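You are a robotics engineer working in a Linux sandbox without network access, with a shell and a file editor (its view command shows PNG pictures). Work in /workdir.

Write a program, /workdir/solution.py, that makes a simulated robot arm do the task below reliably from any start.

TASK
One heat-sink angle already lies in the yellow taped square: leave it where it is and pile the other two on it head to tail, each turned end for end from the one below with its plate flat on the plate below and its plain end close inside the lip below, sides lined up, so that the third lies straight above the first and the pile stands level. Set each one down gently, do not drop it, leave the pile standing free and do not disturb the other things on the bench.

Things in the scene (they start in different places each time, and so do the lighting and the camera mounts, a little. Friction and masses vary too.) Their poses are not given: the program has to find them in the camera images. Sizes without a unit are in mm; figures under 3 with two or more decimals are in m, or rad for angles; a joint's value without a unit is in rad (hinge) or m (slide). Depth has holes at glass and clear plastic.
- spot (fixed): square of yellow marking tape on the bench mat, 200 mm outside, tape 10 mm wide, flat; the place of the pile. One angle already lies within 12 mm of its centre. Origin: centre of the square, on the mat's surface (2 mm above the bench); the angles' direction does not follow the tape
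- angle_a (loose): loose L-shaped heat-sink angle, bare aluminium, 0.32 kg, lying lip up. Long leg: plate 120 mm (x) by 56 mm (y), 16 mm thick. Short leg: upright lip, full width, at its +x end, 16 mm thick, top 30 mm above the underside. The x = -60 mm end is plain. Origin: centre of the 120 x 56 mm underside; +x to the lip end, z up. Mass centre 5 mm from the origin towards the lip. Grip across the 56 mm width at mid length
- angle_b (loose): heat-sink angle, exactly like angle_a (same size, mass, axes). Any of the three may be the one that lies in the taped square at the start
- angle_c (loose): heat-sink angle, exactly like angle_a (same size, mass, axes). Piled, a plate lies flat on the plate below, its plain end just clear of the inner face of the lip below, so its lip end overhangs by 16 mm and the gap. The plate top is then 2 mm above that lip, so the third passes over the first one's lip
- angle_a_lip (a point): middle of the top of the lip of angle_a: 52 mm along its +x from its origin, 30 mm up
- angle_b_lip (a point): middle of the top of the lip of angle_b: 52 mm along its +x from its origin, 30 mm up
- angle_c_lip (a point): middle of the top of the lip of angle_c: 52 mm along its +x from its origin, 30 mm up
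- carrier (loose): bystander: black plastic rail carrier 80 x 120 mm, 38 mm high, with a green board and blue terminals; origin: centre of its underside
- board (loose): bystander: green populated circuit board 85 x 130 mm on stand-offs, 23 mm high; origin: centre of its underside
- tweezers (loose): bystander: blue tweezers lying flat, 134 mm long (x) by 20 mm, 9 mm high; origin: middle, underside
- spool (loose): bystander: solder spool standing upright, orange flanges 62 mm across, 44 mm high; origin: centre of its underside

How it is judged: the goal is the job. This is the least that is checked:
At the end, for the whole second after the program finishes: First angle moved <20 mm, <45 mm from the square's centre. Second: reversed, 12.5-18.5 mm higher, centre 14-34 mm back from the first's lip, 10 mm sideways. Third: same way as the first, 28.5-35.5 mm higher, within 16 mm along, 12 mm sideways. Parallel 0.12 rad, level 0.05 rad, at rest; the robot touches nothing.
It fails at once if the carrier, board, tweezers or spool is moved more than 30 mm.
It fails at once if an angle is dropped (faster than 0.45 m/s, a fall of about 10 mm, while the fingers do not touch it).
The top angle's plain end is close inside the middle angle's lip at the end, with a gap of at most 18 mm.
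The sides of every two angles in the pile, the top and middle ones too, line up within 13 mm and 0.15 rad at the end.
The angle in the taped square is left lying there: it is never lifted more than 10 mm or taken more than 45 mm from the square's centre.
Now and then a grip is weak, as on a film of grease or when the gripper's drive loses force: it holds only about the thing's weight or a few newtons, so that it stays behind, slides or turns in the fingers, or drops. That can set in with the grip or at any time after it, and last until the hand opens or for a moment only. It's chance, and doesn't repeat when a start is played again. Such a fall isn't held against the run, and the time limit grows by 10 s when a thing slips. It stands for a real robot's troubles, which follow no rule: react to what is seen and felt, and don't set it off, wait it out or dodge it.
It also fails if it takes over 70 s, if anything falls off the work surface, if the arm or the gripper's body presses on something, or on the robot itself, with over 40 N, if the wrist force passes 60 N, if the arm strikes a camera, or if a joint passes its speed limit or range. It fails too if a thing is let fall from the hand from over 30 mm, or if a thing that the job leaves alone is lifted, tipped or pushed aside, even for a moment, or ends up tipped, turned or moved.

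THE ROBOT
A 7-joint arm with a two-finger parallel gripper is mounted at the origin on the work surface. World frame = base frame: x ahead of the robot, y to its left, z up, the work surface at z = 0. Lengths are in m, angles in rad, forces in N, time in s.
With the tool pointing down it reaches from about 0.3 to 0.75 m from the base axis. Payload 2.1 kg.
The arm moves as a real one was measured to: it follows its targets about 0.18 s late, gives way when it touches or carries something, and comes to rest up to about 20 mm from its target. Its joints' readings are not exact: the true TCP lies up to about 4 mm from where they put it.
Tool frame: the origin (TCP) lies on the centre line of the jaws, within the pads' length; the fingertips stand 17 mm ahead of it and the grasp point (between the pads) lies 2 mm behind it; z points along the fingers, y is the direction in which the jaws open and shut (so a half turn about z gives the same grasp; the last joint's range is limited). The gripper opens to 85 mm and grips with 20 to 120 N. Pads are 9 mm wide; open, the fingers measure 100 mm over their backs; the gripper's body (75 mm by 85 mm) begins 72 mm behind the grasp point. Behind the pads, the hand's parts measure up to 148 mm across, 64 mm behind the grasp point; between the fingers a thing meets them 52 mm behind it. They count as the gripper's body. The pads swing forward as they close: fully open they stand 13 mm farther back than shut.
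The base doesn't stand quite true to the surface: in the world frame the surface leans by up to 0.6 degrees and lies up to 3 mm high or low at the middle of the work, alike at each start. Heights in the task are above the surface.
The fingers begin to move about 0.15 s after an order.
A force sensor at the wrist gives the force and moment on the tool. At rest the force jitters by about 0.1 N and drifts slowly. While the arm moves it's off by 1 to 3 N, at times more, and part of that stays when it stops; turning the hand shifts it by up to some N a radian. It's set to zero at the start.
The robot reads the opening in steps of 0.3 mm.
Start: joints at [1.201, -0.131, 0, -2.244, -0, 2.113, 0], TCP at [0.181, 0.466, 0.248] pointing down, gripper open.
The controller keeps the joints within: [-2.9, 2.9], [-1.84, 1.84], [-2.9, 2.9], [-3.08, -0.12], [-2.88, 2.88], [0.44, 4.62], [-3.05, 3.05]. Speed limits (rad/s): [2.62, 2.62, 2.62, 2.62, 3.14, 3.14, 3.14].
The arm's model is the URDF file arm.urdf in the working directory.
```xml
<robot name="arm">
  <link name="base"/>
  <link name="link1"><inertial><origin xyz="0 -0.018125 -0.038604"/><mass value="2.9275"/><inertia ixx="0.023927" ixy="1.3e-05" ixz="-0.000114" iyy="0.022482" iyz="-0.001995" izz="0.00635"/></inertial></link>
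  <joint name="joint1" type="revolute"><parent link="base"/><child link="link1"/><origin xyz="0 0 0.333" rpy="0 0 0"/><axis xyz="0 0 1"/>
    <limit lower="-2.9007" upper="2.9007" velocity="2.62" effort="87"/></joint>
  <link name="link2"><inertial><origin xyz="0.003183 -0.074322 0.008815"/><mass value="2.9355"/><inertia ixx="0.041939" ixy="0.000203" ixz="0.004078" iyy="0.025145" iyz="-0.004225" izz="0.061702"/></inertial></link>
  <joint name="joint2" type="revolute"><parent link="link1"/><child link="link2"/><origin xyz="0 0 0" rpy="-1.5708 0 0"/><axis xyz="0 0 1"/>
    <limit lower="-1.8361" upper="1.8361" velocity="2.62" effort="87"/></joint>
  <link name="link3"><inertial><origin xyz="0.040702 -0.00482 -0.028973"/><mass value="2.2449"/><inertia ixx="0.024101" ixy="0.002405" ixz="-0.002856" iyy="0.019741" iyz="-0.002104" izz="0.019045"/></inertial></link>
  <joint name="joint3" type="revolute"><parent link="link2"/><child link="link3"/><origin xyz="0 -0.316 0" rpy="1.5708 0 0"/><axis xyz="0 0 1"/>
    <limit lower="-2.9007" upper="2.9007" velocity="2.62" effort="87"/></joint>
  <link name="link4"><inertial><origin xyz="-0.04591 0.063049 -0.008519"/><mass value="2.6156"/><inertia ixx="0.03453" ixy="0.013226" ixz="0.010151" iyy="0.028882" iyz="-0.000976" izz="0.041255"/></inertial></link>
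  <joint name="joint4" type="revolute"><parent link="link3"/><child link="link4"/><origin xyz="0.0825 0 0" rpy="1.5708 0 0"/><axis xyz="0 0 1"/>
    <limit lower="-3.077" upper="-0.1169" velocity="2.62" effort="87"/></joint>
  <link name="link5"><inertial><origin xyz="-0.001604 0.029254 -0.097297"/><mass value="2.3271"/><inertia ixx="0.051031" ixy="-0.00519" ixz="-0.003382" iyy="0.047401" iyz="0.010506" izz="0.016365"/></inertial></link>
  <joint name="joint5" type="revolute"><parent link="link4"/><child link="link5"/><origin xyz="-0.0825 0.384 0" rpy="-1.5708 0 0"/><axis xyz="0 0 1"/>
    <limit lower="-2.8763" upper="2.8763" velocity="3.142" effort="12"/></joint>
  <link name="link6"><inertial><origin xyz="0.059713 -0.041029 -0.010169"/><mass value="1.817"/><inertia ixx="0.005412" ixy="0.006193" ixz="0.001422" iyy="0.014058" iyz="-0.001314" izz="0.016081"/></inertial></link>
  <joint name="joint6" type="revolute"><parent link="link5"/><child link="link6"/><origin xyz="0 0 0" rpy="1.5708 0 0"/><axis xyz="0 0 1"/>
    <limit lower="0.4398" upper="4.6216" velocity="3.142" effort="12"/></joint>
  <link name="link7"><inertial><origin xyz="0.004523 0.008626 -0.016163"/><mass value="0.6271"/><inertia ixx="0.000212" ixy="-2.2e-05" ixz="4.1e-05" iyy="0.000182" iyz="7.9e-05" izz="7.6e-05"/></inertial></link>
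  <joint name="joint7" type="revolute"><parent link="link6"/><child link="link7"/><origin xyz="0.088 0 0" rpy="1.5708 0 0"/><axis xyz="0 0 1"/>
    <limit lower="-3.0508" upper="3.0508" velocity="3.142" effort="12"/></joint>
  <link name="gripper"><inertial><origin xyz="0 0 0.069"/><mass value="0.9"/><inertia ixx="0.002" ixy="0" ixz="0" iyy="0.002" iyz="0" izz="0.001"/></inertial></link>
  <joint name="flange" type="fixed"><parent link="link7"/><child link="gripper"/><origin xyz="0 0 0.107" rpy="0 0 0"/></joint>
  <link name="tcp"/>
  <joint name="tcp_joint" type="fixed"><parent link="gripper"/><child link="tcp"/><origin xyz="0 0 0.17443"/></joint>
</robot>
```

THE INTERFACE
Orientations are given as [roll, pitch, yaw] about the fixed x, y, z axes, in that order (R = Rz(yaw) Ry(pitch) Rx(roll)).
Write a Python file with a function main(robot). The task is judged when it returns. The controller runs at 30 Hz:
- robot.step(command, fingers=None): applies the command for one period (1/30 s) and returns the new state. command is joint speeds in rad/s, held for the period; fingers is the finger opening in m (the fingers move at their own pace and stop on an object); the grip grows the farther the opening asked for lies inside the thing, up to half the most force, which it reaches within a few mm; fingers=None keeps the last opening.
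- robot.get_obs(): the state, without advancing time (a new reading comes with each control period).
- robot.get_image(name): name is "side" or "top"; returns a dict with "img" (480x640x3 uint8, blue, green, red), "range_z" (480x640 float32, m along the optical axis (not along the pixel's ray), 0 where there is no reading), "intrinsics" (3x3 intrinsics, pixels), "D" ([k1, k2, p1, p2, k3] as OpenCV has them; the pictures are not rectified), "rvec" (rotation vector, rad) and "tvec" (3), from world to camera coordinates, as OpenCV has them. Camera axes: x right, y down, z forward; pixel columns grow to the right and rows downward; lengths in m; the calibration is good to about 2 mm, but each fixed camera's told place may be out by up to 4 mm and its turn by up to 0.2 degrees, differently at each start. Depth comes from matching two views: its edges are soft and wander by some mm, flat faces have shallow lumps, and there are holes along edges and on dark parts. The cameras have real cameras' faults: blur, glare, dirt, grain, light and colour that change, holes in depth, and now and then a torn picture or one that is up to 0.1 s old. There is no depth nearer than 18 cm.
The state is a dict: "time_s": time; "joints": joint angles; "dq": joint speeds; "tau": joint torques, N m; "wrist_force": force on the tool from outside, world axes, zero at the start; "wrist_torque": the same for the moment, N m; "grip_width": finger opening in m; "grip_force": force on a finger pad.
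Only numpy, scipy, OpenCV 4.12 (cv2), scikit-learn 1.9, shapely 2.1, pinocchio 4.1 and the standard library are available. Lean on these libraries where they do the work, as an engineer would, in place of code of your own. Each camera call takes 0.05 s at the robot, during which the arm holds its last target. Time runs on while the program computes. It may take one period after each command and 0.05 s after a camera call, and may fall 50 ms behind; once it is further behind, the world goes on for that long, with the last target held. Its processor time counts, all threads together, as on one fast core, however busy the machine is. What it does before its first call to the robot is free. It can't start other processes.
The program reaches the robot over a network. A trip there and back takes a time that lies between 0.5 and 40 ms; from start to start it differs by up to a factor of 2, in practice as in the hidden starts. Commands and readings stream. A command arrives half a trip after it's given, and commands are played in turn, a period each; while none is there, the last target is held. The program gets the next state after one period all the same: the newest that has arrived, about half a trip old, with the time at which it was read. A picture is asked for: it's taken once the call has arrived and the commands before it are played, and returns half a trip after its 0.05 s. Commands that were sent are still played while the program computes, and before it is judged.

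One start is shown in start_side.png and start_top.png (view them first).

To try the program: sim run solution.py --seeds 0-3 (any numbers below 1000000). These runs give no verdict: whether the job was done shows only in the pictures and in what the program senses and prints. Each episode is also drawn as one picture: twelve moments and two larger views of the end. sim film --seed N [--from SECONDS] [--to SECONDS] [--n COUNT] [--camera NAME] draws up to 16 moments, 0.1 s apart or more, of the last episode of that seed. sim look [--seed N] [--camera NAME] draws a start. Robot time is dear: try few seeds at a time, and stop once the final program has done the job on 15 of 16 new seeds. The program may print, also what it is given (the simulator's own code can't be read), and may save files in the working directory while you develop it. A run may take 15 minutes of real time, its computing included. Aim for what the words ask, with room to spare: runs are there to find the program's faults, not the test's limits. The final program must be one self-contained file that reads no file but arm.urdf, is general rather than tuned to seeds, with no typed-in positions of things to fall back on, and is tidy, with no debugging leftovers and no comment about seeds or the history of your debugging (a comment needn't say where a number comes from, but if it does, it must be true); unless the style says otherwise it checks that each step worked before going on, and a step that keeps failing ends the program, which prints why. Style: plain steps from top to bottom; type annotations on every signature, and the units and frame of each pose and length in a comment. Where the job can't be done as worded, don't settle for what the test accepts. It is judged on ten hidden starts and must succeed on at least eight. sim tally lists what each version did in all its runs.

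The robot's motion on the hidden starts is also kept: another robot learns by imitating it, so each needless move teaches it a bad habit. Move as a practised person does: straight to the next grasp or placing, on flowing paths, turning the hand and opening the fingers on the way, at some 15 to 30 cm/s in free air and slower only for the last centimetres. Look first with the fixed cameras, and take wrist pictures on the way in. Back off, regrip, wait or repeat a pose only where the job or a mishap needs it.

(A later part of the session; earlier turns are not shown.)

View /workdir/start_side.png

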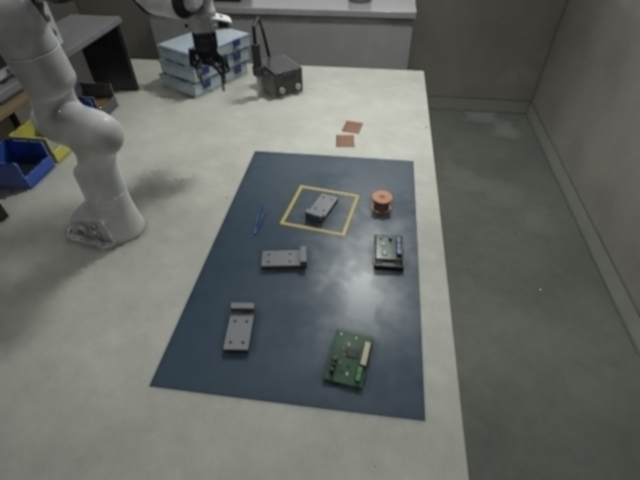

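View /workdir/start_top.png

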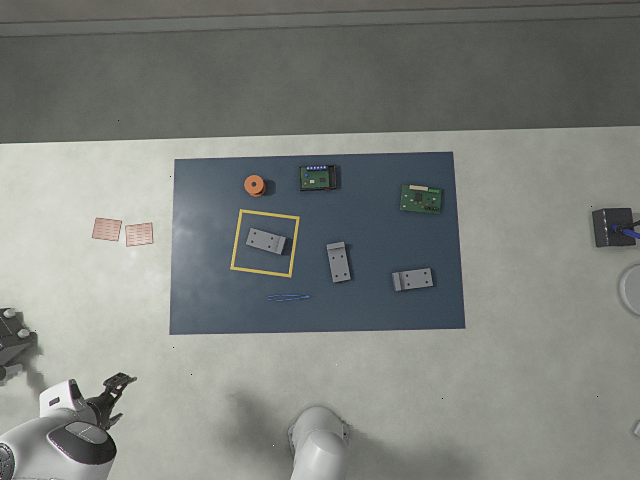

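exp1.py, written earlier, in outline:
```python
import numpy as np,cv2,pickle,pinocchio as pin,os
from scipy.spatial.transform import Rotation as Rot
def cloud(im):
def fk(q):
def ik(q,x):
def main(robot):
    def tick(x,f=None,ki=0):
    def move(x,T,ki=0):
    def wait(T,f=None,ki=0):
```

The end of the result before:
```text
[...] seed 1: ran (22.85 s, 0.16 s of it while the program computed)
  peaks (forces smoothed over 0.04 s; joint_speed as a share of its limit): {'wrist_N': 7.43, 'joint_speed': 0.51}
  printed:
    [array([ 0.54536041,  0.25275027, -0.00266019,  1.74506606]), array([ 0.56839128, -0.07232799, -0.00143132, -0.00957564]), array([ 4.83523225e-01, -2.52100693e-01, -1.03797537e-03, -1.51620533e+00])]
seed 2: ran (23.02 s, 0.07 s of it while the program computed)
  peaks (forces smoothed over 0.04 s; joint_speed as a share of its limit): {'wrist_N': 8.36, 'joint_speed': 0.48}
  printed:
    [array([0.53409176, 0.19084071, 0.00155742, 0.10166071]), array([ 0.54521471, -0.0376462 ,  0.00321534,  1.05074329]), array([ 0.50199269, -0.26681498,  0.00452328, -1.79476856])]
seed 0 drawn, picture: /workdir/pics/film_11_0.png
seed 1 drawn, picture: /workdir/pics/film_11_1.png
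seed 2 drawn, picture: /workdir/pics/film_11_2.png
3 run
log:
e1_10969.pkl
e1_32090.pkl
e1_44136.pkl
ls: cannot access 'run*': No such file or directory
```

```bash
cd /workdir; python -c "import matplotlib" ; cat > v2.py <<'E'
import numpy as np,cv2,pickle,glob
from exp1 import fk,cloud
rows=[]
for f in sorted(glob.glob('log/e1*')):
    d=pickle.load(open(f,'rb'))
    for n in('top','side'):
        r=[]
        for o,s in d['shots']:
            im=s[n][0];p=fk(o['joints'])[0];p[2]=min(p[2],.06)
            u,v=cv2.projectPoints(p[None],im['rvec'],im['tvec'],im['intrinsics'],im['D'])[0].ravel().astype(int)
            r.append(cv2.resize(im['img'][v-40:v+40,u-40:u+40],None,fx=4.5,fy=4.5,interpolation=cv2.INTER_CUBIC))
        rows.append(np.hstack(r))
cv2.imwrite('t1.png',np.vstack(rows))
E
python v2.py
```

View /workdir/t1.png

View /workdir/pics/film_11_0.png

```text
Traceback (most recent call last):
  File "<string>", line 1, in <module>
    import matplotlib
ModuleNotFoundError: No module named 'matplotlib'
```

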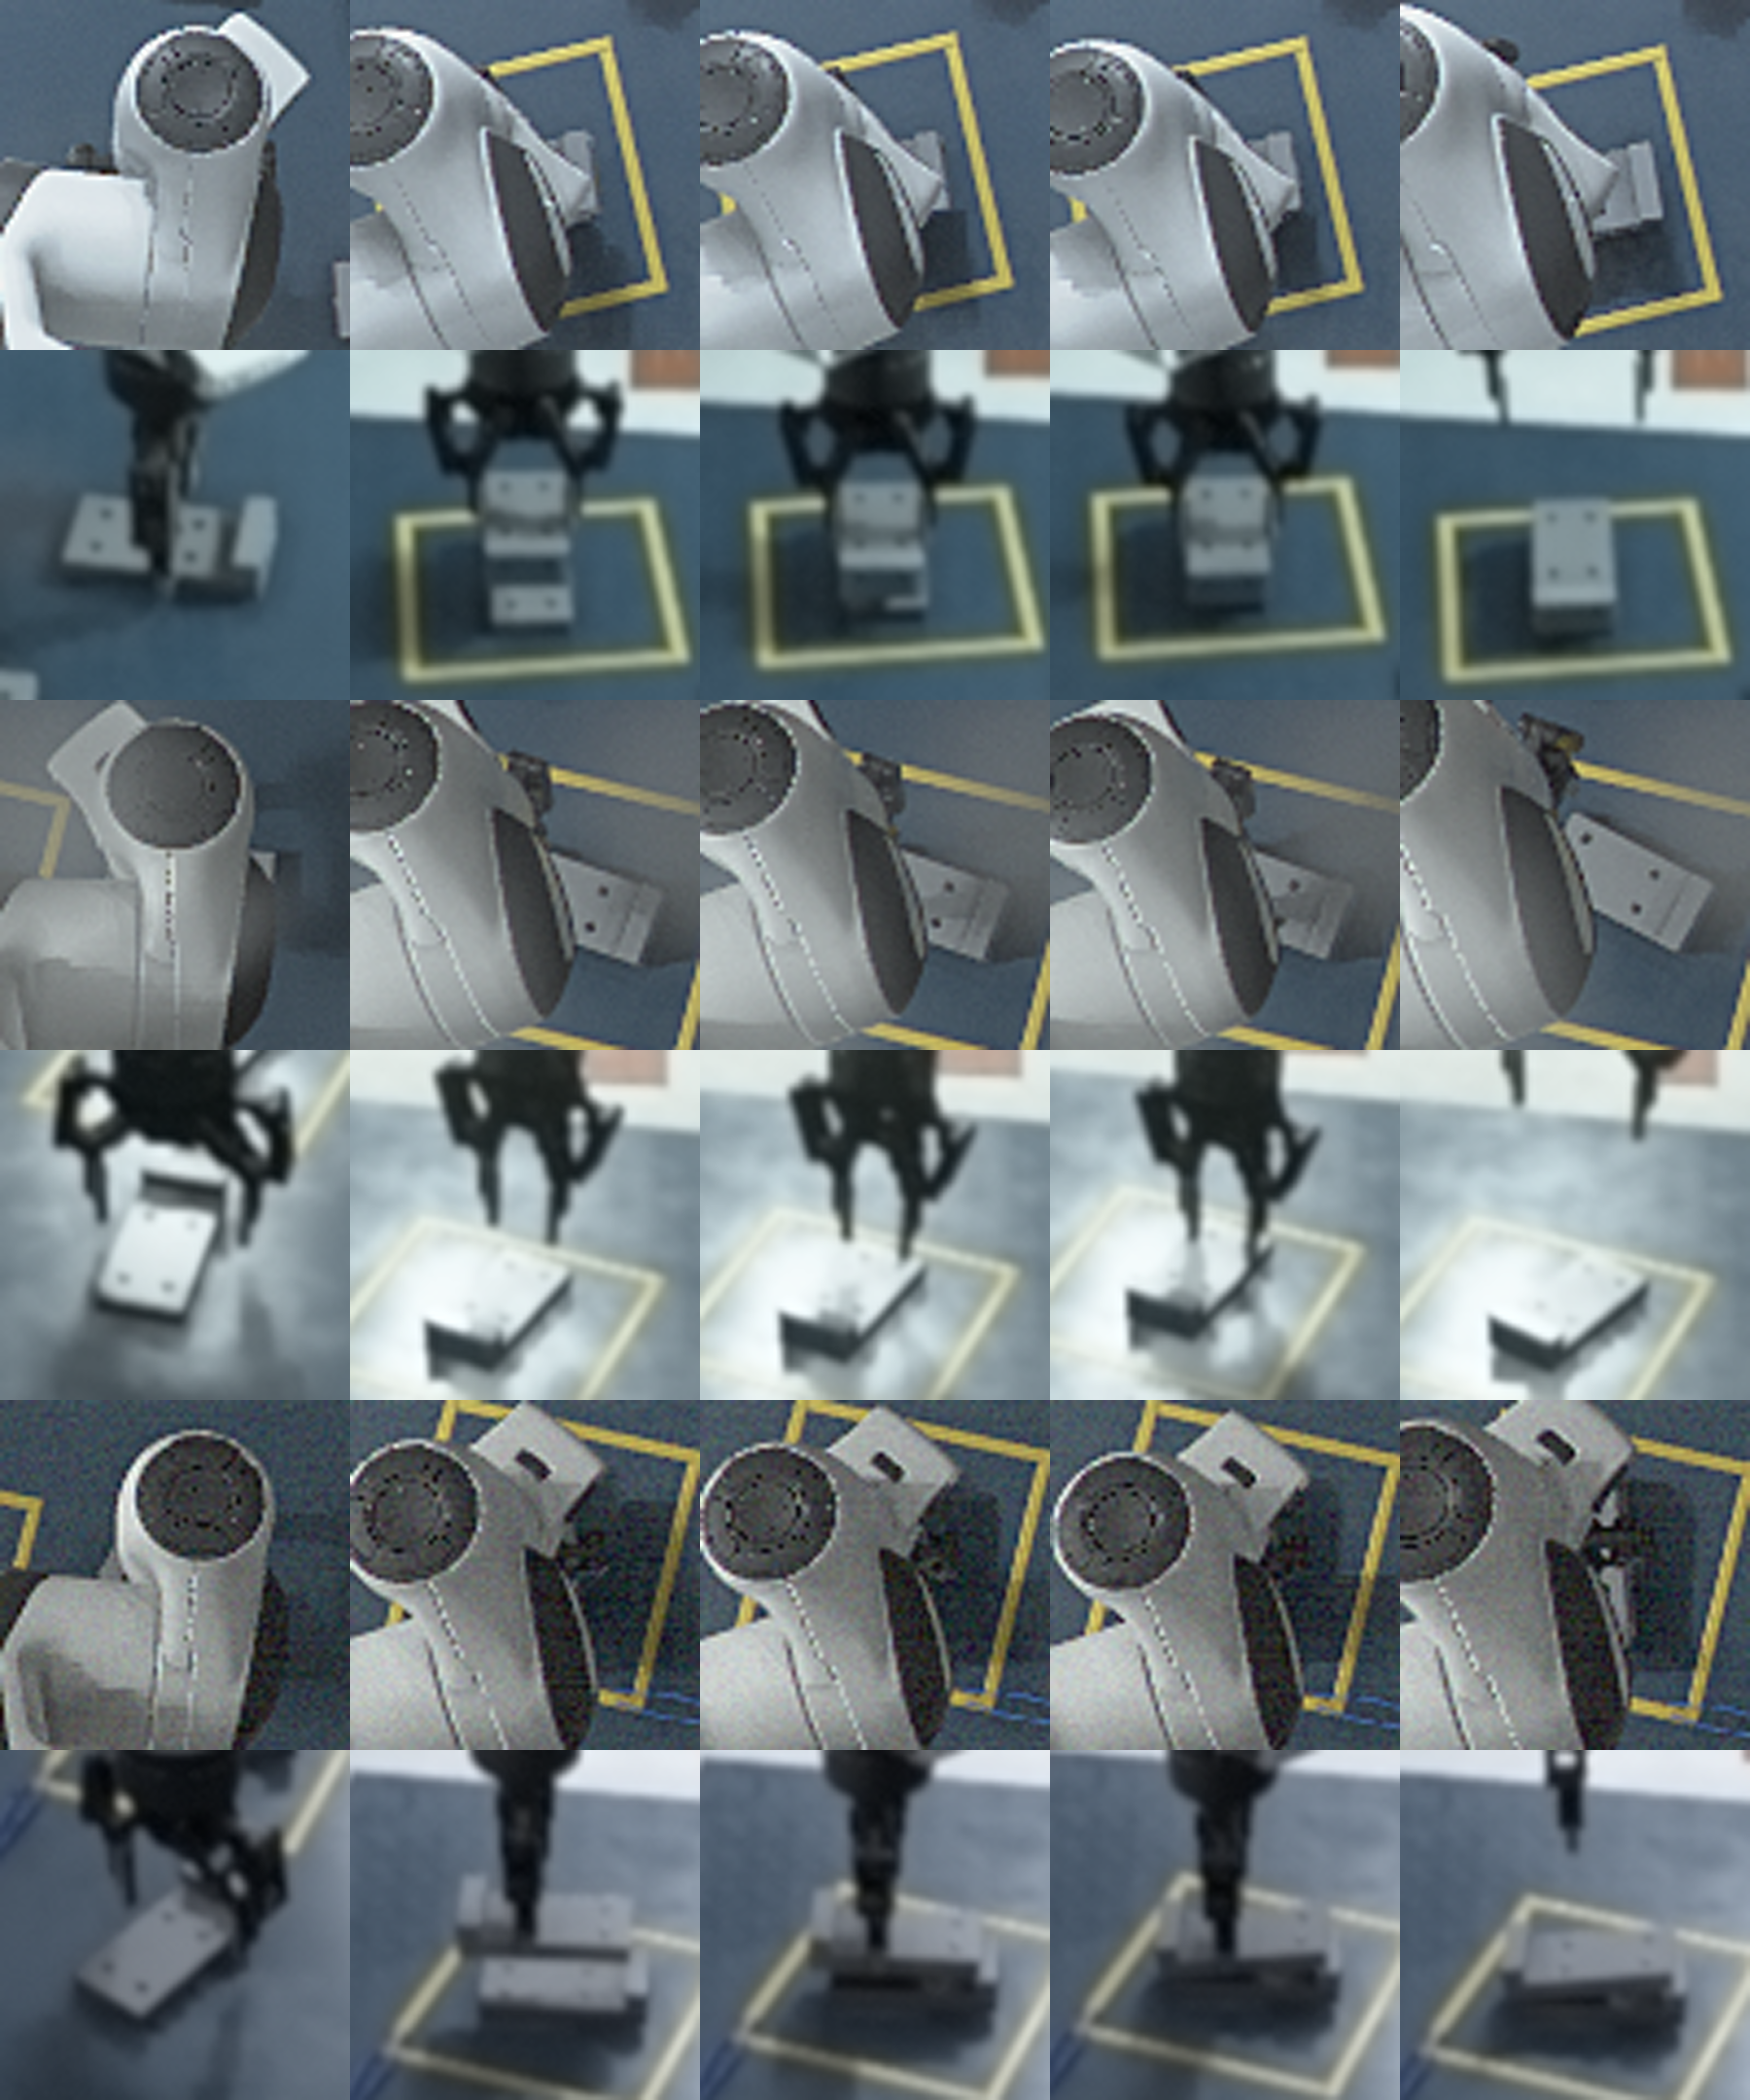

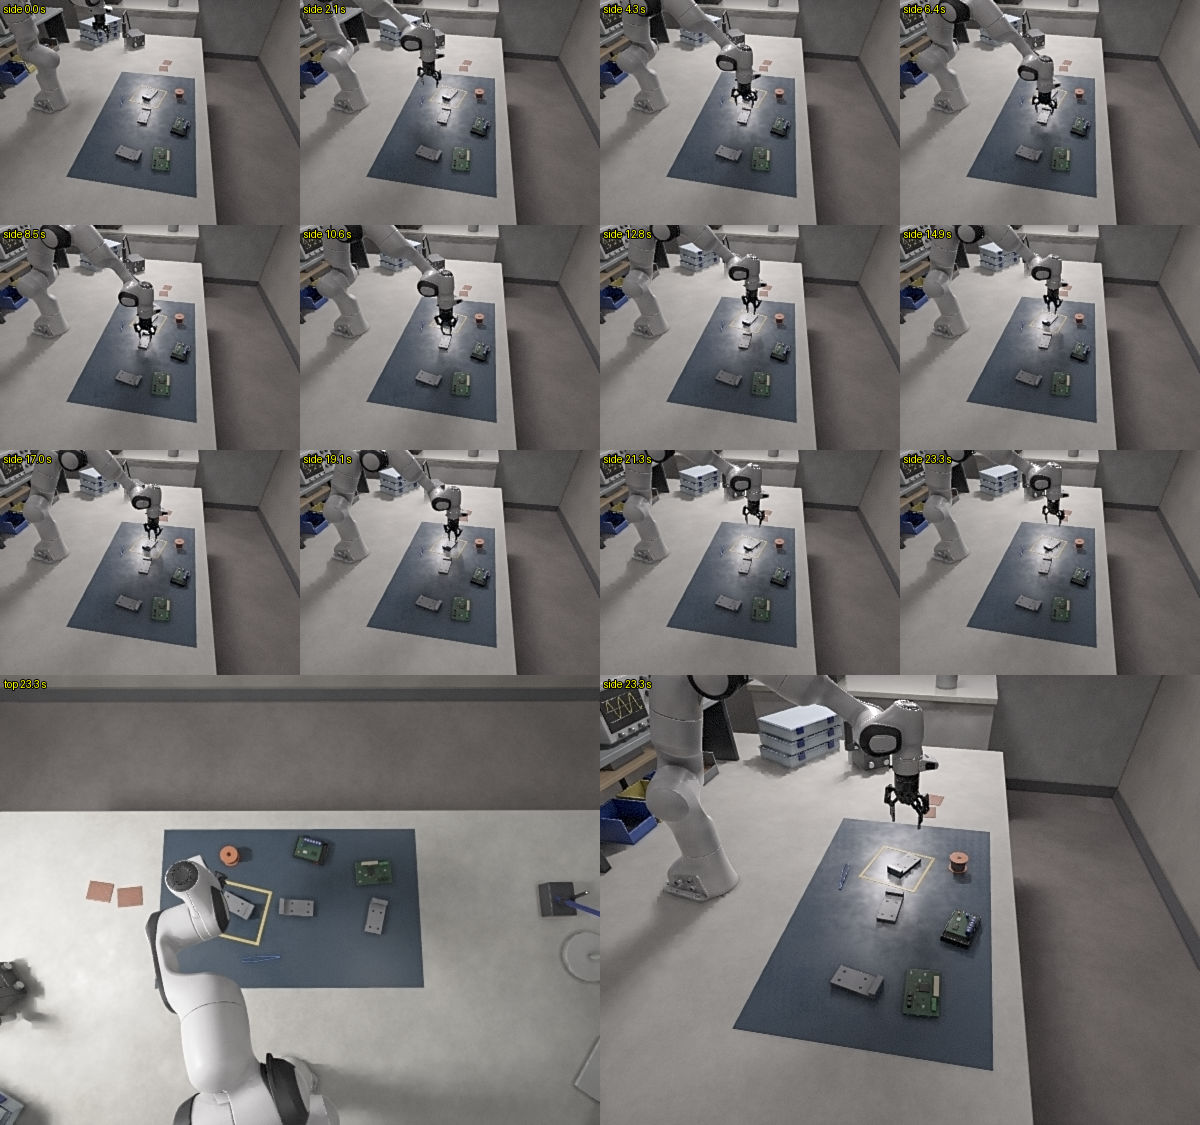

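```bash
cd /workdir; cat > v3.py <<'E'
import numpy as np,cv2,pickle,glob,sys,pinocchio as pin
from exp1 import fk
from scipy.spatial.transform import Rotation as Rot
np.set_printoptions(precision=1,suppress=True,linewidth=200,floatmode='fixed',formatter={'float':lambda x:'%6.1f'%x})
d=pickle.load(open(sys.argv[1],'rb'));L=d['log']
for i in range(0,len(L),int(sys.argv[2])):
    o=L[i];p,R=fk(o['joints']);r=L[max(i-6,0)];pr,Rr=fk(r['qr'])
    print('%5.2f'%o['time_s'],p*1e3,(p-pr)*1e3,pin.log3(R@Rr.T)*1e3,'q',(o['joints']-r['qc'])*1e3,'F',o['wrist_force'],o['wrist_torque']*10,'%.1f %.0f'%(o['grip_width']*1e3,o['grip_force']))
E
python v3.py log/e1_32090.pkl 5
```

```bash
cd /workdir; python v3.py log/e1_44136.pkl 5
```

```text
 0.37 [ 180.6  465.8  246.3] [  -0.2   -0.4   -1.9] [  -3.9    1.5    0.0] q [   0.0    3.8   -0.0    0.1   -0.0   -0.5   -0.0] F [  -0.1   -0.2   -0.1] [  -0.1    0.1   -0.0] 85.4 0
 0.53 [ 180.6  465.8  246.3] [  -0.2   -0.4   -1.9] [  -3.9    1.6   -0.0] q [   0.0    3.8    0.0    0.1    0.1   -0.5    0.0] F [  -0.1    0.1    0.1] [  -0.0    0.1    0.1] 85.4 0
 0.70 [ 180.7  465.4  245.8] [  -1.1    0.4   -1.9] [  -4.8    1.8   -1.3] q [   2.3    5.8   -0.0    2.6   -0.0   -1.9    3.7] F [  -0.8    0.3    0.2] [   0.4    0.2   -0.0] 85.4 0
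 0.87 [ 185.9  459.2  241.5] [  -2.3    2.2   -3.4] [ -13.1    5.2  -10.9] q [   6.0   17.6    0.0   13.5    0.0  -10.1   16.9] F [  -1.0    0.2   -0.2] [   0.5    0.8    0.0] 85.4 0
 1.03 [ 203.9  442.9  231.9] [   0.4    4.6   -6.4] [ -20.7    9.4  -13.2] q [   3.1   37.0   -0.0   28.2    0.0  -14.0   16.3] F [  -0.7    1.6    0.7] [   1.1    0.5   -0.1] 85.4 0
 1.20 [ 233.4  412.5  219.8] [   4.8    4.9   -7.7] [ -22.9   12.8  -13.9] q [  -3.6   48.7   -0.2   36.8    0.0  -14.4   10.2] F [   0.2    1.9   -0.6] [   1.0    0.1   -0.1] 85.4 0
 1.37 [ 271.5  368.2  205.5] [   8.3    3.1   -7.1] [ -20.8   15.3  -14.6] q [  -9.7   51.0   -1.1   39.1    0.0  -13.9    3.8] F [  -1.0    2.8   -0.9] [   0.8    0.2   -0.0] 85.4 0
 1.53 [ 315.3  313.2  188.1] [   9.8   -0.1   -6.3] [ -15.7   16.2  -15.5] q [ -13.9   46.8   -2.3   35.5    0.0  -11.3   -0.7] F [  -1.8    1.3   -0.6] [   0.3    0.1    0.0] 85.4 0
 1.70 [ 360.2  250.7  171.4] [   7.4   -4.8   -2.7] [  -7.2   11.3  -16.6] q [ -15.5   23.8   -3.5   20.3   -0.0   -9.9   -2.4] F [  -0.8    0.2   -0.2] [  -0.2    0.1    0.1] 85.4 0
 1.87 [ 403.7  187.6  154.5] [   1.9   -7.9    1.5] [  -0.5    2.6  -17.8] q [ -13.6   -6.2   -4.5   -1.3   -0.0   -7.4   -0.2] F [  -0.1   -0.0    0.1] [  -0.3    0.0    0.0] 85.4 0
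 2.03 [ 442.4  128.8  134.1] [  -6.6   -8.8    1.5] [   0.6   -0.7  -18.7] q [  -9.3  -27.4   -4.9  -28.6    0.0    2.1    4.5] F [  -0.2    0.3    0.1] [  -0.7    0.4    0.1] 85.4 0
 2.20 [ 480.5   79.3  116.0] [ -10.8   -6.5    1.6] [  -0.4    1.1  -19.4] q [  -4.1  -32.7   -5.1  -37.8    0.0    3.9   10.2] F [  -2.6   -0.4   -0.1] [  -0.6    0.2   -0.0] 85.4 0
 2.37 [ 513.9   39.3  100.2] [ -12.0   -4.1    0.7] [  -1.2    5.5  -20.4] q [  -0.5  -28.9   -5.1  -37.4   -0.0    3.0   14.8] F [  -1.8   -0.3   -0.7] [  -0.9    0.1   -0.0] 85.4 0
 2.53 [ 539.4   10.4   87.5] [ -11.6   -2.2   -1.1] [  -1.4    7.4  -21.3] q [   1.9  -22.0   -5.1  -34.9   -0.0    5.5   18.2] F [  -3.1   -0.6    0.2] [  -0.8    0.2   -0.0] 85.4 0
 2.70 [ 556.1   -6.5   79.0] [ -10.1   -0.4   -3.1] [  -1.4    6.2  -21.7] q [   4.6  -15.0   -5.1  -31.8    0.0   10.6   21.4] F [  -1.5    0.1   -1.0] [  -0.9    0.2    0.1] 85.4 0
 2.87 [ 564.5  -12.6   75.2] [  -8.3    1.4   -4.1] [  -1.5    4.2  -21.1] q [   7.7   -9.7   -5.1  -27.6    0.1   13.8   23.9] F [  -1.7   -0.5   -0.1] [  -0.8    0.3    0.0] 85.4 0
 3.03 [ 566.9  -12.9   74.9] [  -6.9    2.4   -4.0] [  -1.6    2.5  -20.0] q [   9.4   -7.6   -5.1  -24.3   -0.0   14.3   24.6] F [  -1.4    0.2   -0.2] [  -0.2    0.5    0.0] 85.4 0
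 3.20 [ 567.5  -12.9   75.3] [  -6.3    2.4   -3.6] [  -1.6    1.5  -19.7] q [   9.4   -7.6   -5.1  -23.4    0.0   14.3   24.3] F [  -1.5    0.1   -0.2] [  -0.1    0.4   -0.0] 85.4 0
 3.37 [ 567.5  -12.9   75.3] [  -6.3    2.4   -3.6] [  -1.6    1.5  -19.6] q [   9.4   -7.6   -5.1  -23.4    0.0   14.3   24.2] F [  -1.6   -0.0   -0.1] [  -0.3    0.5    0.0] 85.4 0
 3.53 [ 567.5  -12.9   75.3] [  -6.3    2.4   -3.6] [  -1.6    1.5  -19.6] q [   9.4   -7.5   -5.1  -23.4   -0.0   14.3   24.2] F [  -1.5    0.5   -0.2] [  -0.2    0.5    0.1] 85.4 0
 3.70 [ 567.5  -12.9   75.3] [  -6.3    2.4   -3.6] [  -1.6    1.4  -19.6] q [   9.4   -7.6   -5.1  -23.3    0.0   14.3   24.2] F [  -1.7    0.3   -0.2] [  -0.2    0.5   -0.1] 85.4 0
 3.87 [ 567.4  -12.9   75.2] [  -6.4    2.4   -3.6] [  -1.6    1.6  -19.5] q [   9.5   -7.5   -5.1  -23.4   -0.0   14.3   24.2] F [  -1.7    0.2   -0.3] [  -0.3    0.4    0.0] 85.4 0
 4.03 [ 567.8  -12.9   75.5] [  -6.0    2.4   -3.4] [  -1.6    0.9  -17.8] q [   9.4   -7.5   -5.1  -22.8    0.0   14.3   22.4] F [  -2.1    0.6    0.0] [  -0.2    0.7    0.1] 85.4 0
 4.20 [ 569.7  -13.0   76.9] [  -4.1    2.3   -2.0] [  -1.6   -2.7  -12.0] q [  12.6  -10.1   -6.8  -27.0   -0.0   19.1   24.7] F [  -1.7    0.3    0.2] [  -0.3    0.6    0.1] 85.4 0
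 4.37 [ 572.0  -13.3   78.4] [  -1.8    2.0   -0.5] [  -1.7   -6.7   -6.6] q [  15.2  -11.9   -8.5  -29.6    0.0   23.8   25.8] F [  -2.3    0.3   -0.7] [  -0.3    0.7    0.1] 85.4 0
 4.53 [ 573.3  -14.4   78.9] [  -0.5    0.9    0.0] [  -1.8   -6.8   -3.3] q [  16.5  -12.4  -10.2  -30.7    0.0   25.8   25.8] F [  -1.9    0.3   -0.3] [  -0.3    0.7    0.1] 85.4 0
 4.70 [ 573.8  -15.4   78.8] [   0.0   -0.2   -0.0] [  -1.7   -4.6   -1.4] q [  17.5  -11.9  -11.9  -30.7   -0.0   26.3   25.3] F [  -2.2    0.3    0.1] [  -0.3    0.8    0.1] 85.4 0
 4.87 [ 574.0  -16.0   78.7] [   0.2   -0.7   -0.2] [  -1.7   -2.5   -0.6] q [  18.8  -11.4  -13.6  -30.4    0.0   26.5   25.1] F [  -2.2    0.1   -0.0] [  -0.2    0.8    0.0] 85.4 0
 5.03 [ 574.1  -16.0   78.6] [   0.3   -0.8   -0.3] [  -1.5   -1.1   -0.1] q [  19.8  -11.1  -14.7  -30.1    0.0   26.6   25.0] F [  -2.1    0.2   -0.2] [  -0.2    0.7    0.1] 85.4 0
 5.20 [ 574.1  -15.7   78.7] [   0.3   -0.5   -0.2] [  -1.0   -0.5    0.2] q [  20.1  -10.9  -14.9  -29.9    0.0   26.6   25.0] F [  -2.4    0.1   -0.3] [  -0.1    0.8    0.1] 85.4 0
 5.37 [ 574.1  -15.5   78.7] [   0.3   -0.2   -0.1] [  -0.5   -0.2    0.5] q [  20.2  -10.7  -15.0  -29.6    0.0   26.7   24.7] F [  -1.9    0.2    0.0] [  -0.3    0.7    0.1] 85.4 0
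 5.53 [ 574.0  -15.4   78.7] [   0.2   -0.1   -0.2] [  -0.3    0.0    0.4] q [  20.2  -10.3  -15.0  -29.4    0.0   26.7   24.7] F [  -2.1    0.0   -0.2] [  -0.4    0.6    0.1] 85.4 0
 5.70 [ 573.6  -15.3   77.7] [  -0.2   -0.0    0.1] [  -0.0    1.8    0.5] q [  20.2  -10.8  -15.0  -28.9    0.1   24.0   24.4] F [  -2.1   -0.0    0.2] [  -0.4    0.6    0.0] 85.4 0
 5.87 [ 571.1  -15.2   72.1] [  -2.7    0.0    1.3] [   0.3   11.4    0.5] q [  20.1  -14.0  -15.0  -27.3    0.0    9.5   24.3] F [  -1.5   -0.1    0.7] [  -0.3    0.3    0.0] 85.4 0
 6.03 [ 569.8  -15.2   60.5] [  -4.0    0.1    2.4] [   0.5   17.4    0.4] q [  20.1  -16.7  -15.0  -25.6    0.1   -1.9   24.1] F [  -1.7    0.4    0.5] [  -0.3    0.4    0.1] 85.4 0
 6.20 [ 570.8  -15.2   43.9] [  -3.0    0.1    1.3] [   0.4   14.0    0.5] q [  20.1  -15.2  -15.0  -24.8    0.1   -2.3   23.9] F [  -1.7    0.0    0.4] [  -0.3    0.3    0.0] 85.4 0
 6.37 [ 571.4  -15.2   27.7] [  -2.5    0.1   -1.4] [   0.3   10.7    0.5] q [  20.1  -11.7  -14.9  -24.8    0.1   -1.2   23.8] F [  -2.1   -0.1   -0.4] [  -0.3    0.5   -0.0] 85.4 0
 6.53 [ 572.2  -15.2   18.2] [  -1.6    0.1   -2.8] [   0.3    8.3    0.5] q [  20.0   -8.4  -14.9  -22.7    0.1   -1.9   23.6] F [  -2.3   -0.3   -0.3] [  -0.5    0.6    0.1] 85.4 0
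 6.70 [ 573.6  -15.3   16.7] [  -0.2    0.0   -2.2] [   0.2    5.5    0.5] q [  20.0   -6.9  -14.9  -19.7    0.1   -4.1   23.4] F [  -1.8    0.5    0.2] [  -0.2    0.6    0.0] 85.4 0
 6.87 [ 575.3  -15.3   17.8] [   1.5    0.0   -1.1] [   0.1    2.4    0.6] q [  20.0   -4.8  -14.8  -15.4    0.0   -5.7   23.2] F [  -2.2    0.6   -0.1] [  -0.1    0.8   -0.1] 85.4 0
 7.03 [ 575.9  -15.3   18.0] [   2.1   -0.0   -0.8] [   0.1    0.9    0.5] q [  20.0   -2.5  -14.8  -12.8    0.1   -6.3   23.1] F [  -2.1    0.1   -0.0] [  -0.3    0.8    0.1] 85.4 0
 7.20 [ 576.0  -15.3   18.1] [   2.2   -0.1   -0.8] [   0.0    0.6    0.6] q [  19.9   -0.3  -14.8   -9.9    0.0   -7.3   22.9] F [  -2.2    0.7   -0.1] [  -0.1    0.7    0.0] 85.4 0
 7.37 [ 576.0  -15.3   18.1] [   2.2   -0.1   -0.8] [   0.1    0.4    0.5] q [  19.9    2.0  -14.8   -6.8    0.1   -8.1   22.7] F [  -2.3    0.6   -0.2] [  -0.1    0.7   -0.1] 85.4 0
 7.53 [ 576.1  -15.3   18.1] [   2.3   -0.0   -0.8] [   0.1    0.3    0.6] q [  19.9    4.2  -14.7   -3.8    0.1   -9.1   22.6] F [  -2.1    0.5   -0.1] [  -0.1    0.8    0.0] 85.4 0
 7.93 [ 576.1  -15.3   18.1] [   2.3   -0.0   -0.8] [   0.0    0.3    0.5] q [  19.9    6.4  -14.7   -0.7    0.1   -9.9   22.4] F [  -1.9    0.6   -0.2] [  -0.3    0.5   -0.1] 84.8 0
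 8.10 [ 576.1  -15.4   18.1] [   2.3   -0.1   -0.8] [   0.0    0.1    0.5] q [  19.8    6.8  -14.7   -0.1    0.1  -10.0   22.3] F [  -5.6    1.0    1.7] [   1.2   13.5   -0.2] 60.7 1
 8.27 [ 576.8  -15.4   19.1] [   3.0   -0.1    0.3] [   0.0   -2.0    0.4] q [  19.6    5.2  -14.6    0.1    0.1   -9.7   22.4] F [  -1.8    0.2   -2.9] [  -0.6    0.1    0.1] 52.8 66
 8.43 [ 576.8  -15.4   19.0] [   3.0   -0.2    0.2] [   0.1   -2.0    0.2] q [  19.6    5.4  -14.6    0.0    0.1   -9.5   22.4] F [  -2.5    0.0    1.0] [  -0.2    0.6   -0.2] 52.8 66
 8.60 [ 576.8  -15.5   19.0] [   3.0   -0.2    0.1] [   0.0   -1.9    0.3] q [  19.5    5.5  -14.6    0.0    0.1   -9.5   22.4] F [  -2.1    0.0   -1.2] [  -0.5   -0.4   -0.0] 53.7 47
 8.77 [ 576.7  -15.5   19.0] [   2.9   -0.2    0.1] [   0.0   -1.8    0.3] q [  19.5    5.5  -14.6    0.0    0.1   -9.5   22.3] F [  -2.0    0.0   -1.5] [  -0.5   -0.2   -0.1] 53.7 47
 8.93 [ 576.8  -15.5   19.0] [   3.0   -0.2    0.1] [   0.0   -1.9    0.3] q [  19.5    5.5  -14.6    0.0    0.1   -9.5   22.4] F [  -2.2    0.0   -1.6] [  -0.4   -0.2   -0.0] 53.7 47
 9.10 [ 576.8  -15.5   19.0] [   3.0   -0.2    0.1] [   0.0   -1.9    0.2] q [  19.5    5.5  -14.6    0.0    0.1   -9.5   22.4] F [  -2.0    0.2   -1.4] [  -0.5   -0.1   -0.4] 53.7 47
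 9.27 [ 576.7  -15.5   19.0] [   2.9   -0.2   -0.4] [   0.0   -1.9    0.2] q [  19.5    6.6  -14.6    0.2    0.1   -8.5   22.4] F [  -1.8    0.1   -1.3] [  -0.4   -0.0    0.0] 53.7 47
 9.43 [ 577.1  -15.5   19.6] [   3.3   -0.2   -6.6] [   0.0   -2.9    0.3] q [  19.5   20.4  -14.6    1.7    0.1    4.8   22.4] F [  -2.4   -0.1   -3.7] [  -0.4    1.2   -0.0] 53.7 46
 9.60 [ 579.4  -15.6   27.9] [   5.6   -0.3  -13.5] [  -0.2   -9.7    0.2] q [  19.5   37.2  -14.6    3.8    0.1   26.3   22.3] F [  -1.6   -0.4   -2.4] [  -0.3    1.8    0.2] 53.7 33
 9.77 [ 581.8  -15.7   49.2] [   8.0   -0.4  -10.6] [  -0.4  -15.9    0.2] q [  19.5   32.8  -14.7    4.0    0.1   27.8   22.4] F [  -2.3    0.6    0.2] [  -0.4    0.9    0.1] 40.1 0
 9.93 [ 583.1  -15.7   70.5] [   9.3   -0.4   -3.1] [  -0.5  -21.5    0.3] q [  19.5   17.7  -14.6    2.3    0.1   20.1   22.3] F [  -2.6    0.5    0.5] [  -0.4    1.0    0.2] 40.1 0
10.10 [ 583.4  -15.6   78.4] [   9.6   -0.4   -0.3] [  -0.6  -23.8    0.2] q [  19.5   11.9  -14.6    1.4    0.1   17.5   22.4] F [  -1.8    0.5    0.7] [  -0.3    1.0   -0.1] 40.1 0
10.27 [ 583.0  -15.6   78.3] [   9.2   -0.3   -0.6] [  -0.5  -22.6    0.3] q [  19.5   12.2  -14.6    1.2    0.1   16.7   22.4] F [  -1.8    0.5   -0.0] [  -0.3    0.9    0.1] 40.1 0
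10.43 [ 583.0  -15.6   78.3] [   9.2   -0.3   -0.6] [  -0.5  -22.4    0.3] q [  19.5   12.2  -14.6    1.3    0.1   16.5   22.4] F [  -1.6    0.2   -0.0] [  -0.2    0.8    0.0] 40.1 0
10.60 [ 583.0  -15.6   78.3] [   9.2   -0.3   -0.6] [  -0.5  -22.5    0.3] q [  19.5   12.2  -14.6    1.3    0.1   16.5   22.4] F [  -1.5    0.5    0.3] [  -0.3    0.8    0.0] 40.1 0
10.77 [ 583.0  -15.6   78.2] [   9.2   -0.4   -0.6] [  -0.5  -22.4    0.2] q [  19.5   12.2  -14.6    1.2    0.1   16.5   22.4] F [  -1.8    0.5    0.2] [  -0.2    0.9   -0.0] 40.1 0
10.93 [ 583.0  -15.7   78.3] [   9.2   -0.4   -0.6] [  -0.5  -22.5    0.2] q [  19.5   12.2  -14.6    1.2    0.1   16.6   22.4] F [  -1.6    0.3   -0.1] [  -0.0    0.9    0.0] 40.1 0
11.10 [ 582.9  -15.7   78.2] [   9.1   -0.4   -0.6] [  -0.5  -22.2    0.2] q [  19.5   12.1  -14.6    1.2    0.2   16.2   22.4] F [  -1.7    0.0    0.0] [  -0.3    0.9   -0.1] 40.1 0
11.27 [ 581.3  -15.4   77.7] [   7.5   -0.3   -1.1] [  -0.2  -16.5    0.8] q [  19.1   14.5  -14.2    3.4    0.1   15.4   21.7] F [  -2.3    0.1   -0.0] [  -0.4    1.0    0.1] 40.1 0
11.43 [ 579.4  -12.9   77.1] [   5.5   -1.0   -1.7] [   1.2   -9.5    8.4] q [  13.4   18.3  -10.4    6.7    0.1   15.8   12.0] F [  -1.7   -0.0   -0.6] [  -0.6    0.7    0.1] 40.1 0
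11.60 [ 578.1   -5.7   76.6] [   3.8   -3.2   -1.9] [   3.3   -4.6   23.5] q [   2.6   21.2   -4.2    9.2    0.1   16.3   -8.7] F [  -2.4   -0.5    0.3] [  -0.8    0.9    0.0] 40.1 0
11.77 [ 577.3   11.6   76.4] [   2.3   -2.8   -1.8] [   3.5   -1.9   23.4] q [  -0.1   22.3   -1.9    9.4    0.1   17.3  -13.1] F [  -2.0   -1.0    0.0] [  -0.9    0.6    0.0] 40.1 0
11.93 [ 575.9   39.3   76.4] [  -0.1    1.1   -1.3] [   3.6   -1.0   18.2] q [   1.1   19.8    1.5    4.7    0.1   20.1  -11.6] F [  -0.2   -0.8    0.2] [  -0.4    0.5    0.1] 40.1 0
12.10 [ 572.9   71.4   76.5] [  -4.2    4.0   -0.5] [   3.6   -1.0   13.2] q [   1.8   11.6    5.0   -8.0    0.1   25.4   -9.9] F [  -1.4    0.1   -0.7] [  -0.4    0.4    0.1] 40.1 0
12.27 [ 570.4  103.5   78.9] [  -8.0    3.9    2.6] [   3.9   -1.9    9.1] q [   0.4   -3.4    8.5  -23.6    0.2   27.6   -9.7] F [  -1.9    0.7   -0.5] [  -0.2    0.8    0.1] 40.1 0
12.43 [ 571.2  134.0   81.8] [  -8.5    2.2    6.2] [   4.4   -3.2    6.2] q [  -2.8  -16.3   12.0  -33.7    0.1   26.9  -10.7] F [  -1.2    0.9    0.5] [  -0.1    0.4   -0.0] 40.1 0
12.60 [ 574.3  161.6   80.9] [  -6.6    0.6    6.0] [   4.6   -2.9    4.5] q [  -6.3  -20.6   15.1  -38.4    0.1   28.1  -12.5] F [  -0.3    1.2    0.7] [   0.1    0.3   -0.1] 40.1 0
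12.77 [ 577.9  184.3   77.2] [  -3.9   -0.6    2.9] [   3.6   -1.2    3.6] q [  -8.3  -19.1   16.2  -39.4    0.1   30.2  -14.6] F [  -0.7    0.7    0.1] [   0.3    0.1   -0.1] 40.1 0
12.93 [ 581.1  200.2   73.6] [  -1.4   -1.5   -0.4] [   1.8    0.4    2.8] q [  -9.5  -15.5   16.0  -37.7    0.2   31.4  -16.7] F [  -0.3    0.3   -0.1] [   0.3    0.1    0.0] 40.1 0
13.10 [ 583.6  209.1   71.8] [   0.8   -2.0   -2.0] [   0.3    0.9    1.9] q [ -10.7  -12.2   15.5  -34.6    0.1   31.2  -18.6] F [  -0.0    1.0   -0.4] [   0.2   -0.1   -0.1] 40.1 0
13.27 [ 585.2  212.0   71.9] [   2.2   -2.3   -1.8] [  -0.4    0.8    0.2] q [ -12.0  -10.1   14.9  -31.5    0.2   30.0  -19.6] F [  -0.5    0.2   -0.3] [   0.0    0.2    0.1] 40.1 0
13.43 [ 585.8  212.0   72.6] [   2.8   -2.5   -1.1] [  -0.6    0.3   -1.6] q [ -13.4   -8.5   14.5  -28.8    0.2   29.0  -20.0] F [  -1.0    0.2    0.2] [  -0.2    0.3    0.1] 40.1 0
13.60 [ 585.7  212.5   72.7] [   2.7   -2.0   -1.0] [  -0.6    0.2   -2.0] q [ -14.0   -6.3   14.3  -26.5    0.2   28.8  -20.4] F [  -0.7   -0.1   -0.0] [  -0.2    0.1    0.1] 40.1 0
13.77 [ 585.4  213.6   72.7] [   2.3   -1.0   -1.0] [  -0.6    0.2   -1.5] q [ -13.5   -4.0   13.9  -23.9    0.2   28.2  -20.1] F [  -0.3    0.0    0.1] [  -0.2    0.1    0.1] 40.1 0
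13.93 [ 585.0  214.5   72.7] [   2.0   -0.0   -1.0] [  -0.6    0.2   -0.9] q [ -13.0   -1.7   13.6  -21.1    0.2   27.6  -19.9] F [  -0.5    0.3    0.2] [  -0.2    0.1    0.1] 40.1 0
14.10 [ 584.9  214.8   72.6] [   1.8    0.3   -1.1] [  -0.6    0.3   -0.5] q [ -12.8    0.5   13.2  -18.4    0.2   27.0  -19.9] F [  -0.7    0.4    0.3] [   0.0    0.3   -0.1] 40.1 0
14.49 [ 584.9  214.9   72.7] [   1.9    0.3   -1.1] [  -0.6    0.2   -0.4] q [ -12.7    2.8   12.8  -15.7    0.2   26.4  -20.0] F [  -0.5    0.3   -0.0] [  -0.0    0.1   -0.1] 40.1 0
14.66 [ 584.8  214.8   72.6] [   1.8    0.3   -0.8] [  -0.7    0.3   -0.4] q [ -12.4    4.6   12.5  -13.0    0.2   25.3  -20.0] F [  -0.7    0.3    0.1] [  -0.1    0.2   -0.0] 40.1 0
14.82 [ 583.9  214.5   70.3] [   0.9    0.0    3.1] [  -1.9    3.9   -0.4] q [ -12.2   -0.6   12.1   -9.4    0.2   12.5  -20.0] F [  -0.5    0.3    0.6] [  -0.0   -0.2    0.0] 40.1 0
14.99 [ 580.8  213.4   61.6] [  -2.2   -1.1    5.3] [  -6.2   15.5   -0.3] q [ -11.9   -4.4   11.8   -5.7    0.2   -7.6  -19.9] F [  -0.6    0.2    0.1] [   0.0    0.2   -0.1] 40.1 0
15.16 [ 580.4  213.3   53.7] [  -2.6   -1.3    1.9] [  -6.9   17.3   -0.3] q [ -11.7    0.6   11.4   -2.5    0.2  -10.1  -19.9] F [  -0.9    0.2   -0.5] [  -0.1    0.1   -0.0] 40.1 0
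15.32 [ 581.7  213.7   51.2] [  -1.3   -0.8   -0.5] [  -5.2   12.7   -0.4] q [ -11.4    3.9   11.0    0.8    0.2  -10.9  -19.8] F [  -0.4    0.1   -0.3] [  -0.0   -0.1    0.1] 40.1 0
15.49 [ 583.3  214.4   51.7] [   0.3   -0.1   -0.0] [  -3.1    7.1   -0.3] q [ -11.1    4.3   10.6    4.1    0.2  -13.8  -19.8] F [  -0.6   -0.0    0.0] [  -0.1   -0.0    0.0] 40.1 0
15.88 [ 584.8  214.9   52.1] [   1.8    0.4    0.4] [  -1.2    1.8   -0.2] q [ -10.8    5.8   10.2    7.4    0.2  -14.1  -19.8] F [   0.1    0.2   -0.2] [  -0.1    0.1   -0.0] 40.1 0
16.05 [ 584.8  215.0   52.1] [   1.8    0.5    0.4] [  -1.2    1.8   -0.2] q [ -10.5    7.1    9.9   10.1    0.2  -17.4  -19.7] F [  -0.2    0.3   -0.2] [  -0.1   -0.0   -0.1] 40.1 0
16.22 [ 584.8  214.9   52.1] [   1.8    0.4    0.4] [  -1.2    1.8   -0.2] q [ -10.6    7.1   10.0   10.1    0.2  -17.5  -19.7] F [  -0.1    0.3   -0.1] [   0.0   -0.1    0.0] 40.1 0
16.38 [ 584.8  215.0   51.8] [   1.8    0.5    1.1] [  -1.1    1.4   -0.2] q [ -10.5    5.7   10.0    9.9    0.2  -18.2  -19.8] F [  -0.4    0.2    0.1] [  -0.1    0.1    0.1] 40.1 0
16.55 [ 584.8  215.0   49.9] [   1.8    0.4    1.7] [  -1.0    1.1   -0.2] q [ -10.6    4.4   10.0    9.3    0.2  -18.7  -19.8] F [  -0.1    0.6   -0.1] [   0.0   -0.1   -0.2] 40.1 0
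16.72 [ 584.7  214.9   46.9] [   1.6    0.4    1.2] [  -1.1    1.4   -0.2] q [ -10.6    5.0   10.0    9.1    0.2  -18.1  -19.7] F [  -0.5    0.8   -0.2] [  -0.0    0.2    0.1] 40.1 0
16.88 [ 584.6  214.9   44.2] [   1.6    0.4    0.9] [  -1.1    1.4   -0.2] q [ -10.6    5.4   10.0    9.0    0.2  -17.6  -19.7] F [   0.3   -0.1    0.2] [  -0.1   -0.0    0.0] 40.1 0
17.05 [ 584.6  214.9   41.7] [   1.6    0.3    1.0] [  -1.1    1.4   -0.2] q [ -10.6    5.3    9.9    8.8    0.2  -17.6  -19.7] F [   0.0   -0.1    0.4] [  -0.0    0.1    0.0] 40.1 0
17.22 [ 584.5  214.8   39.2] [   1.5    0.3    1.0] [  -1.1    1.4   -0.3] q [ -10.6    5.0    9.9    8.5    0.2  -17.6  -19.7] F [  -0.2    0.1   -0.1] [  -0.1    0.1   -0.0] 40.1 0
17.38 [ 584.5  214.8   36.8] [   1.5    0.3    1.1] [  -1.1    1.4   -0.2] q [ -10.5    4.8    9.9    8.3    0.2  -17.5  -19.7] F [   0.0   -0.3   -0.1] [  -0.3   -0.0    0.1] 40.1 0
17.55 [ 584.5  214.8   34.3] [   1.5    0.3    1.1] [  -1.0    1.3   -0.2] q [ -10.6    4.5   10.0    7.9    0.2  -17.3  -19.7] F [  -0.3   -0.0   -0.7] [  -0.2    0.2   -0.0] 40.1 0
17.72 [ 584.7  214.9   33.0] [   1.7    0.4    2.3] [  -0.8    0.4   -0.3] q [ -10.5    2.2    9.9    7.6    0.2  -18.4  -19.6] F [  -2.3   -0.3    2.4] [  -2.3    3.7   -0.2] 40.1 1
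17.88 [ 584.7  214.9   33.0] [   1.6    0.4    4.8] [  -0.7    0.4   -0.3] q [ -10.5   -2.7    9.9    7.1    0.2  -22.8  -19.6] F [  -1.7   -0.5    2.7] [  -2.6    2.5   -0.0] 40.1 2
18.05 [ 584.7  214.9   32.9] [   1.7    0.4    7.2] [  -0.7    0.2   -0.4] q [ -10.5   -7.6    9.9    6.5    0.2  -26.9  -19.5] F [  -1.9   -0.7    4.5] [  -3.2    3.5   -0.2] 40.1 2
18.22 [ 584.7  214.9   32.9] [   1.6    0.4    9.6] [  -0.6   -0.0   -0.7] q [ -10.5  -12.6    9.9    5.6    0.2  -30.7  -19.2] F [  -2.5   -1.1    6.1] [  -4.0    5.1   -0.4] 40.1 3
18.38 [ 584.9  215.0   32.8] [   1.9    0.5   12.0] [  -0.1   -1.3   -0.8] q [ -10.6  -17.5   10.0    4.5    0.2  -33.3  -19.1] F [  -2.3   -0.7    7.4] [  -3.7    4.9   -0.2] 40.1 4
18.55 [ 585.3  215.1   32.7] [   2.3    0.6   14.5] [   0.6   -3.3   -1.0] q [ -10.6  -22.5    9.9    3.3    0.2  -34.8  -18.9] F [  -2.7   -1.0    8.7] [  -4.0    5.3   -0.4] 40.1 4
18.72 [ 585.4  215.2   32.7] [   2.4    0.7   16.0] [   0.8   -3.8   -1.0] q [ -10.5  -25.4    9.9    2.7    0.2  -36.6  -18.9] F [  -2.8   -1.0    8.6] [  -3.8    5.5   -0.4] 40.1 4
18.88 [ 585.4  215.2   32.7] [   2.4    0.7   16.0] [   0.9   -3.9   -1.0] q [ -10.5  -25.5   10.0    2.7    0.2  -36.6  -18.9] F [  -2.6   -1.0    8.6] [  -3.8    5.4   -0.4] 40.1 4
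19.05 [ 585.4  215.2   32.7] [   2.4    0.7   16.0] [   0.8   -3.9   -1.0] q [ -10.6  -25.4   10.0    2.6    0.2  -36.5  -18.9] F [  -2.5   -1.1    8.6] [  -3.8    5.4   -0.3] 40.1 4
19.45 [ 585.5  215.2   32.7] [   2.4    0.7   16.0] [   0.9   -3.9   -1.1] q [ -10.6  -25.5   10.0    2.6    0.2  -36.5  -18.9] F [  -3.2    0.0    6.7] [  -0.5    6.9   -0.2] 40.6 3
19.62 [ 584.3  216.0   28.4] [   1.3    1.5   11.7] [   0.2   -2.2    0.3] q [  -8.7  -17.9   10.0    2.3    0.2  -30.4  -18.5] F [  -0.8    0.8    2.8] [   0.0    2.0   -0.2] 64.8 1
19.78 [ 583.4  215.9   21.3] [   0.4    1.4    4.6] [  -0.6   -0.4    0.7] q [  -8.2   -5.0    9.8    2.2    0.2  -19.4  -18.3] F [  -4.3   -0.9   12.5] [  -5.7    7.1   -1.0] 84.8 7
19.95 [ 583.9  216.1   21.6] [   0.9    1.6    4.9] [   0.2   -2.3    0.1] q [  -8.3   -5.2    9.8    2.2    0.2  -17.5  -17.8] F [  -1.7   -0.4    3.7] [  -1.6    2.5   -0.3] 85.1 2
20.12 [ 584.0  216.1   21.6] [   1.0    1.6    4.9] [   0.2   -2.4    0.1] q [  -8.3   -5.2    9.8    2.2    0.2  -17.5  -17.8] F [  -1.7   -0.1    4.0] [  -1.5    2.1   -0.2] 85.1 2
20.28 [ 584.0  216.0   21.6] [   1.0    1.5    4.9] [   0.2   -2.4    0.1] q [  -8.3   -5.2    9.8    2.2    0.2  -17.4  -17.8] F [  -1.7   -0.2    3.9] [  -1.6    2.2   -0.1] 85.1 2
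20.45 [ 584.0  216.1   21.6] [   1.0    1.5    4.9] [   0.2   -2.4    0.0] q [  -8.3   -5.2    9.8    2.2    0.3  -17.4  -17.8] F [  -1.4   -0.1    3.9] [  -1.4    2.2   -0.1] 85.1 2
20.62 [ 584.2  216.1   22.0] [   1.1    1.6    2.6] [   0.4   -3.0    0.0] q [  -8.3   -0.5    9.8    2.9    0.2  -12.8  -17.8] F [   0.0    0.4   -0.3] [   0.0    0.1   -0.1] 85.1 0
20.78 [ 586.8  217.1   31.0] [   3.8    2.6   -8.0] [   3.4  -11.2    0.1] q [  -8.2   23.0    9.8    6.4    0.2   15.9  -17.8] F [  -1.2   -0.3   -1.4] [  -0.1    0.2    0.0] 85.1 0
20.95 [ 588.6  217.8   64.4] [   5.6    3.3  -12.3] [   4.0  -12.6    0.1] q [  -8.3   33.0    9.8    9.3    0.2   24.6  -17.8] F [  -0.7   -0.3   -0.4] [  -0.1    0.3   -0.0] 85.1 0
21.12 [ 589.2  218.0  111.5] [   6.2    3.5   -6.4] [   5.2  -15.4   -0.0] q [  -8.3   21.1    9.8    6.5    0.3   18.6  -17.8] F [   0.9    0.7    0.6] [  -0.1    0.2    0.1] 85.1 0
21.28 [ 587.7  217.5  145.5] [   4.6    2.9   -0.3] [   7.0  -20.3   -0.1] q [  -8.3    3.7    9.8   -4.2    0.2   17.1  -17.8] F [  -0.3    1.5    1.7] [  -0.0    0.3    0.0] 85.1 0
21.45 [ 586.7  217.1  154.2] [   3.7    2.6    0.6] [   7.7  -21.9   -0.0] q [  -8.2   -1.6    9.8  -10.3    0.2   19.6  -17.8] F [   0.4    0.5    0.4] [   0.1   -0.1   -0.0] 85.1 0
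21.62 [ 586.3  217.0  153.1] [   3.2    2.4   -0.6] [   6.9  -19.9   -0.1] q [  -8.3    0.2    9.8  -10.3    0.2   19.2  -17.8] F [   0.0    0.5   -0.4] [  -0.0    0.2   -0.1] 85.1 0
21.78 [ 586.1  216.9  152.8] [   3.1    2.4   -0.9] [   6.8  -19.3   -0.1] q [  -8.3    0.7    9.8  -10.4    0.2   19.2  -17.8] F [   0.2    0.4   -0.2] [  -0.2    0.2   -0.1] 85.1 0
```

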